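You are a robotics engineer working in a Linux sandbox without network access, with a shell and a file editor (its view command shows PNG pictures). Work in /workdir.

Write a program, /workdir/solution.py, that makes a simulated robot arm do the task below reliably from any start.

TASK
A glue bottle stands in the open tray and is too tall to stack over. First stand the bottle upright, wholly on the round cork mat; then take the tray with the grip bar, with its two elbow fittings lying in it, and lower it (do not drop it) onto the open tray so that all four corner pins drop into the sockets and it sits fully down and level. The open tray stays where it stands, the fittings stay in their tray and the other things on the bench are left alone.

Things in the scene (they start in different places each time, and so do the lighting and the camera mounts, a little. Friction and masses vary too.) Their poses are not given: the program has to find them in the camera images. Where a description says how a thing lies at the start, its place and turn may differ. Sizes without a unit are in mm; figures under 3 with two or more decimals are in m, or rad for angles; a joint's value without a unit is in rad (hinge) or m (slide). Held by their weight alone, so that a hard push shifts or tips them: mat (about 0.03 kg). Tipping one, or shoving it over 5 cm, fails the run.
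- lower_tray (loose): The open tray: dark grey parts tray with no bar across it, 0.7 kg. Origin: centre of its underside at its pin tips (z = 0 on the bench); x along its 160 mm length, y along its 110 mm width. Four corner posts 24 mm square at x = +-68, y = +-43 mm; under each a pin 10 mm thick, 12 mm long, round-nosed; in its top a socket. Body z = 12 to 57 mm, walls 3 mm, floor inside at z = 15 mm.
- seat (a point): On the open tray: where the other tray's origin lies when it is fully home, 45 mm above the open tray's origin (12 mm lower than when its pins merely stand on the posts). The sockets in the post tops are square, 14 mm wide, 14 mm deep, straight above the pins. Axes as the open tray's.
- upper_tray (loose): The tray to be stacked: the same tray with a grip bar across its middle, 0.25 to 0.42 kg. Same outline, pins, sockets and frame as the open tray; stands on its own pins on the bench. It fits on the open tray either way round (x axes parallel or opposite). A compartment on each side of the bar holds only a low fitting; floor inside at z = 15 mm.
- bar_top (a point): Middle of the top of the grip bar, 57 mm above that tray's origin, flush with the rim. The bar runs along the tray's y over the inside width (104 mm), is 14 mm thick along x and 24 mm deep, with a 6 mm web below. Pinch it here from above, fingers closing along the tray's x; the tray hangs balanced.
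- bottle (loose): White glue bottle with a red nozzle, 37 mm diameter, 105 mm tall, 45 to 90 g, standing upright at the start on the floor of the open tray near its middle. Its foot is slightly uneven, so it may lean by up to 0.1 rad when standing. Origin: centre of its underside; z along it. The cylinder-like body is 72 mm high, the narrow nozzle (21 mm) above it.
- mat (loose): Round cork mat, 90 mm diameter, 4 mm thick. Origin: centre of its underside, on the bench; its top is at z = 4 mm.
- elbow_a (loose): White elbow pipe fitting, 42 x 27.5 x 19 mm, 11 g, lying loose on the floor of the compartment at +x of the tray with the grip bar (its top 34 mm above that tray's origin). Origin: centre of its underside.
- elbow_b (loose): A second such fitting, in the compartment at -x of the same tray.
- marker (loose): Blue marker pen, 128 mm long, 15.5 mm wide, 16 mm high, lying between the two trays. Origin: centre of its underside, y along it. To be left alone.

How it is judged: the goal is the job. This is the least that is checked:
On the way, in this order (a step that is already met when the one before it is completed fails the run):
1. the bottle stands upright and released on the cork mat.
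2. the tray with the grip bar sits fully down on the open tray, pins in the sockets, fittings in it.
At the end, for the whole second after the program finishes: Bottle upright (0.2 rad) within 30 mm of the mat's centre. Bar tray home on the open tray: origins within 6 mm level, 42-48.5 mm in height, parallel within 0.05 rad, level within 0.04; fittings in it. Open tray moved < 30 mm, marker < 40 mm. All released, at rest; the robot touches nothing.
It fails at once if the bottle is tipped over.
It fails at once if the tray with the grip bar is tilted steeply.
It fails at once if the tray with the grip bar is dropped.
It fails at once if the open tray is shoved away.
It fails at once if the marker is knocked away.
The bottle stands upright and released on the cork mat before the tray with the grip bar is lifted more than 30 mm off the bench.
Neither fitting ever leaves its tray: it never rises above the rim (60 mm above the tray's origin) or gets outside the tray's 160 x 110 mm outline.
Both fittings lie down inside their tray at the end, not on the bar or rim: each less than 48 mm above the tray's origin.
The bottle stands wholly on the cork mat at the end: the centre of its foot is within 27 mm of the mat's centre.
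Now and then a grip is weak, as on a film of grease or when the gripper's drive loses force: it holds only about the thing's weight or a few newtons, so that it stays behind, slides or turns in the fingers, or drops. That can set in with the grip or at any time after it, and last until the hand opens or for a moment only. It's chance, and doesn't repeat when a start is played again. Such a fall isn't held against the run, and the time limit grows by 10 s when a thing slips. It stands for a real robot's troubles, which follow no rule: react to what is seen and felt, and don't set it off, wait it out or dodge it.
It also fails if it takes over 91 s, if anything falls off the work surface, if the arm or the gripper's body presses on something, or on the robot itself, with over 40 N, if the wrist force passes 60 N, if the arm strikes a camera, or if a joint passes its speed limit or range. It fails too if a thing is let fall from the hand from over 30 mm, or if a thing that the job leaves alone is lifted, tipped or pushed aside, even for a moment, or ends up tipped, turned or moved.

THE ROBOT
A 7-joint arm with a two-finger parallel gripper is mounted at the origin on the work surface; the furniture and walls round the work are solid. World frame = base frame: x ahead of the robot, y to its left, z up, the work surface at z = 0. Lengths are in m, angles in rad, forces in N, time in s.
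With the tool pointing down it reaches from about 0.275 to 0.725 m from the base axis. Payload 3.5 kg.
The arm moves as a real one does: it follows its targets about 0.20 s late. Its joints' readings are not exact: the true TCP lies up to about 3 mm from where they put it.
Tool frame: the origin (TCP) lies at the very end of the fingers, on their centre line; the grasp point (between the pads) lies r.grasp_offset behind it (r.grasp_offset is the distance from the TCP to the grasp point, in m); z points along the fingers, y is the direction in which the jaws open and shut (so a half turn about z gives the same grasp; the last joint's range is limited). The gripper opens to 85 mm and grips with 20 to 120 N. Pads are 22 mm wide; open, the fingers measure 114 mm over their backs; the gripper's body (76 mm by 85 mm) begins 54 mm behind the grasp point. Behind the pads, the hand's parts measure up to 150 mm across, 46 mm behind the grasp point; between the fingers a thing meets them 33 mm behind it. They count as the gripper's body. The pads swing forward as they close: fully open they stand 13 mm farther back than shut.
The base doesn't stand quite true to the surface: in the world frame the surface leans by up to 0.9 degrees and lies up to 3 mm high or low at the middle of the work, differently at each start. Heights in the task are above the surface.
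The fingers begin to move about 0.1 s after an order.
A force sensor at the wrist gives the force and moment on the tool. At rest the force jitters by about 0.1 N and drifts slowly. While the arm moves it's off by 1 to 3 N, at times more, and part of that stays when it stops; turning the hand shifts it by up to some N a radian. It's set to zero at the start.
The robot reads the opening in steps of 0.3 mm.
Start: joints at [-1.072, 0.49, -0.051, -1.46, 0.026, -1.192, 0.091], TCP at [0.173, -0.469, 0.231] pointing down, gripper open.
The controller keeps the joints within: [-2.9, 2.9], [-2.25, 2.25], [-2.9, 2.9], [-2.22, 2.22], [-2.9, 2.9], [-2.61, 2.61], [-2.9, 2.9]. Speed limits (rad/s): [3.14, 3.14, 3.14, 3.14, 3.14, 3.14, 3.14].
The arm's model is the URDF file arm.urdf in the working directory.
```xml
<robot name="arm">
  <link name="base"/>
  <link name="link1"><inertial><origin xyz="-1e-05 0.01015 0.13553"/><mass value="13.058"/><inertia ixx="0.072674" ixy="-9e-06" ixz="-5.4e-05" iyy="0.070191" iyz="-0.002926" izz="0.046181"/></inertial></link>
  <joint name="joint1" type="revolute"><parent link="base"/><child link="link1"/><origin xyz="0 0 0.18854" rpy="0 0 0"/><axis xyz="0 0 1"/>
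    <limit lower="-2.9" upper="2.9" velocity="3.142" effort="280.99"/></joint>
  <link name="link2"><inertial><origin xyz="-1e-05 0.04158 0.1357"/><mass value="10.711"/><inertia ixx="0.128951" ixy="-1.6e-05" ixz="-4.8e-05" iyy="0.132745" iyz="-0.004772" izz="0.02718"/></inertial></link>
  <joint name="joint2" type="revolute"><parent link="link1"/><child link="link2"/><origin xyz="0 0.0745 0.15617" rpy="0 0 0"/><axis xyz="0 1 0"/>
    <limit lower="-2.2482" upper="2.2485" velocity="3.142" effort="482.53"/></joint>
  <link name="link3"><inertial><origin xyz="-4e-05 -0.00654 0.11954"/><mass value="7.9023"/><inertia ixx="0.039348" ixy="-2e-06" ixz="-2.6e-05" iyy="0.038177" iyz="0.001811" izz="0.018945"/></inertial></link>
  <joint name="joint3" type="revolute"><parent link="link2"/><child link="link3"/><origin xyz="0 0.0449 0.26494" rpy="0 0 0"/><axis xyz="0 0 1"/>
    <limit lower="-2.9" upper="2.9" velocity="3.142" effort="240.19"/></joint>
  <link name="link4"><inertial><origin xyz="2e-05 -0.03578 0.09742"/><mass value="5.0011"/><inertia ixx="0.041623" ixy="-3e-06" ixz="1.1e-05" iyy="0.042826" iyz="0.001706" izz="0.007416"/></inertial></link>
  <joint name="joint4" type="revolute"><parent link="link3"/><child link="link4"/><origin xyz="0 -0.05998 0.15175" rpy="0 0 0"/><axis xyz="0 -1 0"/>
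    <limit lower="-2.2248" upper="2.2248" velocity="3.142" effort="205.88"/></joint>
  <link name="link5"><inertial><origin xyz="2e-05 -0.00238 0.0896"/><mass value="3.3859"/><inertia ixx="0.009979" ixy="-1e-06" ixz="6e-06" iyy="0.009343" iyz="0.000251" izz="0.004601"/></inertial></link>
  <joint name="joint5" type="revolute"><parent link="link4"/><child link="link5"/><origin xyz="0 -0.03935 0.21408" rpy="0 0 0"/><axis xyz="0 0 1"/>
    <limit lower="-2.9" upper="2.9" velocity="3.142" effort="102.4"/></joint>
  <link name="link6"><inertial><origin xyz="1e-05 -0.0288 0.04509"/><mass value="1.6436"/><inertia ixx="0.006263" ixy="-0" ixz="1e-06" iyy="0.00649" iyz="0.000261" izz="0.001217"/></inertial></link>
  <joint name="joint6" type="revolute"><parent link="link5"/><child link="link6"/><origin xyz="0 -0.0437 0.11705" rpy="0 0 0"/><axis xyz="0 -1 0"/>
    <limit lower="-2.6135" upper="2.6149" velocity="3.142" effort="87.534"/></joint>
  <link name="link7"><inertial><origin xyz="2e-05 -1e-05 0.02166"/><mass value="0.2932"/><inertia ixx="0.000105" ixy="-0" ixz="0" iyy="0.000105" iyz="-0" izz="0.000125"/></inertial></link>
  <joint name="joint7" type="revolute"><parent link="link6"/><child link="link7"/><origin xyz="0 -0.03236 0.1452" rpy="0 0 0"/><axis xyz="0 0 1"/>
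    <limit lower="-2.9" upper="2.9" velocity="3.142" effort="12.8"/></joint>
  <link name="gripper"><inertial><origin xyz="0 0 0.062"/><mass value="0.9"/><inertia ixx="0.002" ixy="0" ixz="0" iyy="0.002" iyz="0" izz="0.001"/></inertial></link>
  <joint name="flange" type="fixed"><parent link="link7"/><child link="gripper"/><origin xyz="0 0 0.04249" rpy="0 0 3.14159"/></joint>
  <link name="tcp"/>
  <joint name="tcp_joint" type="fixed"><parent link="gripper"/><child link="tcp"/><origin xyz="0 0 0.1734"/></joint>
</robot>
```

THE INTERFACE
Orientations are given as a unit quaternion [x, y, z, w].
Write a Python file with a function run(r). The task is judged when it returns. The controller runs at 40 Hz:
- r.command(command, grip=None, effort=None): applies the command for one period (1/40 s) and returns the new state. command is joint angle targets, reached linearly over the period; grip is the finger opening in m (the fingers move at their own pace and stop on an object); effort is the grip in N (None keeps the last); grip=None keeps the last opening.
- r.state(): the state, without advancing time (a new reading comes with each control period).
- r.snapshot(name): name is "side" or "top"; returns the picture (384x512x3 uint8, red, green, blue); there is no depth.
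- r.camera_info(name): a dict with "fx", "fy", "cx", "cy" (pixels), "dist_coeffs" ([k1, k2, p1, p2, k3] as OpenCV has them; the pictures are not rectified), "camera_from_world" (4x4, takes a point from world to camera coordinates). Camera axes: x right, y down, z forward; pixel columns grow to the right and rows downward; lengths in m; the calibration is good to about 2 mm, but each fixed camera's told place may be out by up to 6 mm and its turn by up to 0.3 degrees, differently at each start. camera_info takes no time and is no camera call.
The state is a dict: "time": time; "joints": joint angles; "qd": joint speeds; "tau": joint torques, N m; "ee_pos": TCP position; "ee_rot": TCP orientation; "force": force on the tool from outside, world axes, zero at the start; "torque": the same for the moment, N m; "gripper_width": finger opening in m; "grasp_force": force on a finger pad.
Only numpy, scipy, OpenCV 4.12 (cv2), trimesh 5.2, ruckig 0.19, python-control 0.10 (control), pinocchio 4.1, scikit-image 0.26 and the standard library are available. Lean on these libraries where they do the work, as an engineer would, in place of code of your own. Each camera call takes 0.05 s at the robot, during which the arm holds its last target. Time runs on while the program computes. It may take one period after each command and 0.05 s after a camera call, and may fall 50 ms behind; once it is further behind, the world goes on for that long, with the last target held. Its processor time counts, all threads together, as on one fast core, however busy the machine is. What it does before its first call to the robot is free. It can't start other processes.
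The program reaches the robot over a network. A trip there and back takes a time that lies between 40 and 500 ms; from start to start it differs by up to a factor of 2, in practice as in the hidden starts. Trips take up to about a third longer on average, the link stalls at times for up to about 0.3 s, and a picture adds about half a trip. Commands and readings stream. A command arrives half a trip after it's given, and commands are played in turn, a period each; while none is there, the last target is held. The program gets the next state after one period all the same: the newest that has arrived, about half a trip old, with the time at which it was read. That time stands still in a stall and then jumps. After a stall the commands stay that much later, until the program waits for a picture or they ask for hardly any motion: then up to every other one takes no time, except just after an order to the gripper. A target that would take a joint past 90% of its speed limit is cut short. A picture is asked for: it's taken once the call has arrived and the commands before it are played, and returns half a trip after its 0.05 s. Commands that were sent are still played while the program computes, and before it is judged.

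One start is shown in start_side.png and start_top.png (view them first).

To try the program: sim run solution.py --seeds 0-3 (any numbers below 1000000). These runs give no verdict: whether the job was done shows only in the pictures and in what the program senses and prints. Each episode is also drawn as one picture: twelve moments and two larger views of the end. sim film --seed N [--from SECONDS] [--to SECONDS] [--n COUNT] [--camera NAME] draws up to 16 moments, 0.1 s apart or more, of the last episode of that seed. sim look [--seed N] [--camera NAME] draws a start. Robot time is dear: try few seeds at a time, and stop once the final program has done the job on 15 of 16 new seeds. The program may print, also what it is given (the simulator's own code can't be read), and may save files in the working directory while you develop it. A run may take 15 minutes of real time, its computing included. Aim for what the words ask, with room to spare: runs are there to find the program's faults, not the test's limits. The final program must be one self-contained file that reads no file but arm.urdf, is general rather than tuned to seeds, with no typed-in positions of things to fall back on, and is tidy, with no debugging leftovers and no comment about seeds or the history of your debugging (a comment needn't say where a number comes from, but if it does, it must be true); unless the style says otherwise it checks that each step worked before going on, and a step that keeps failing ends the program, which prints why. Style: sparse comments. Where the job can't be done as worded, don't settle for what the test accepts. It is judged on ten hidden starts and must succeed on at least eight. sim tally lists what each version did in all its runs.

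View /workdir/start_side.png

View /workdir/start_top.png

```bash
cd /workdir; ls -la; sim --help; nproc; cat arm.urdf | head -5
```

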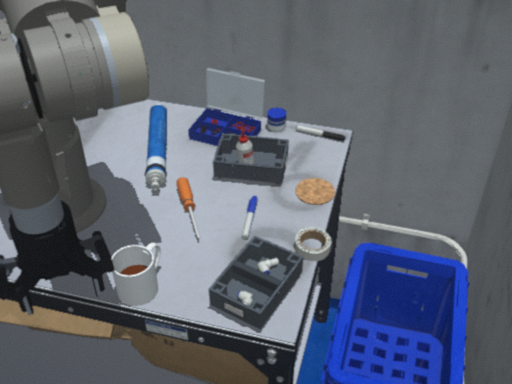

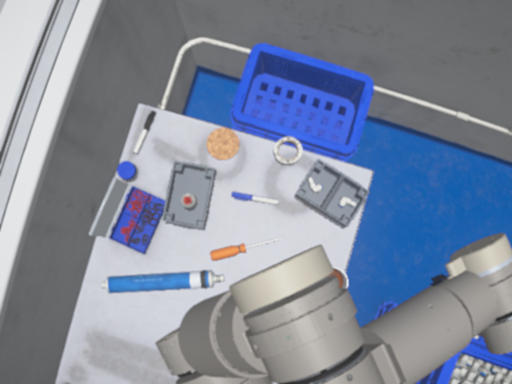

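```text
total 552
drwxr-xr-x  3 agent agent   4096 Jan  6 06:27 .
drwxr-xr-x 23 root  root    4096 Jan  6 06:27 ..
-rw-r--r--  1 agent agent   3506 Jan  1  1970 arm.urdf
drwxr-xr-x  2 agent agent   4096 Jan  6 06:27 pics
-rw-r--r--  1 agent agent 297736 Jan  1  1970 start_side.png
-rw-r--r--  1 agent agent 247288 Jan  1  1970 start_top.png
usage: sim [-h] {run,look,film,tally} ...

positional arguments:
  {run,look,film,tally}

options:
  -h, --help            show this help message and exit
4
<robot name="arm">
  <link name="base"/>
  <link name="link1"><inertial><origin xyz="-1e-05 0.01015 0.13553"/><mass value="13.058"/><inertia ixx="0.072674" ixy="-9e-06" ixz="-5.4e-05" iyy="0.070191" iyz="-0.002926" izz="0.046181"/></inertial></link>
  <joint name="joint1" type="revolute"><parent link="base"/><child link="link1"/><origin xyz="0 0 0.18854" rpy="0 0 0"/><axis xyz="0 0 1"/>
    <limit lower="-2.9" upper="2.9" velocity="3.142" effort="280.99"/></joint>
```

```bash
cd /workdir; for c in run look film tally; do sim $c --help; done; ls pics; for s in 1 2 3 4 5 6; do sim look --seed $s; done; ls pics
```

```text
usage: sim run [-h] [--seeds SEEDS] [--film] program

positional arguments:
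  program

options:
  -h, --help     show this help message and exit
  --seeds SEEDS
  --film
usage: sim look [-h] [--seed SEED] [--camera CAMERA]

options:
  -h, --help       show this help message and exit
  --seed SEED
  --camera CAMERA
usage: sim film [-h] [--seed SEED] [--from START] [--to STOP] [--n N]
                [--camera CAMERA]

options:
  -h, --help       show this help message and exit
  --seed SEED
  --from START
  --to STOP
  --n N
  --camera CAMERA
usage: sim tally [-h] [program]

positional arguments:
  program

options:
  -h, --help  show this help message and exit
picture: /workdir/pics/look_1.png
picture: /workdir/pics/look_2.png
picture: /workdir/pics/look_3.png
picture: /workdir/pics/look_4.png
picture: /workdir/pics/look_5.png
picture: /workdir/pics/look_6.png
look_1.png
look_2.png
look_3.png
look_4.png
look_5.png
look_6.png
```

```bash
cd /workdir; python3 -c "
import cv2,numpy as np
ims=[cv2.imread(f'pics/look_{i}.png') for i in range(1,7)]
print([i.shape for i in ims])
"; sim look --seed 1 --camera top; ls pics
```

View /workdir/pics/look_2.png

```text
[(384, 512, 3), (384, 512, 3), (384, 512, 3), (384, 512, 3), (384, 512, 3), (384, 512, 3)]
picture: /workdir/pics/look_7.png
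look_1.png
look_2.png
look_3.png
look_4.png
look_5.png
look_6.png
look_7.png
```

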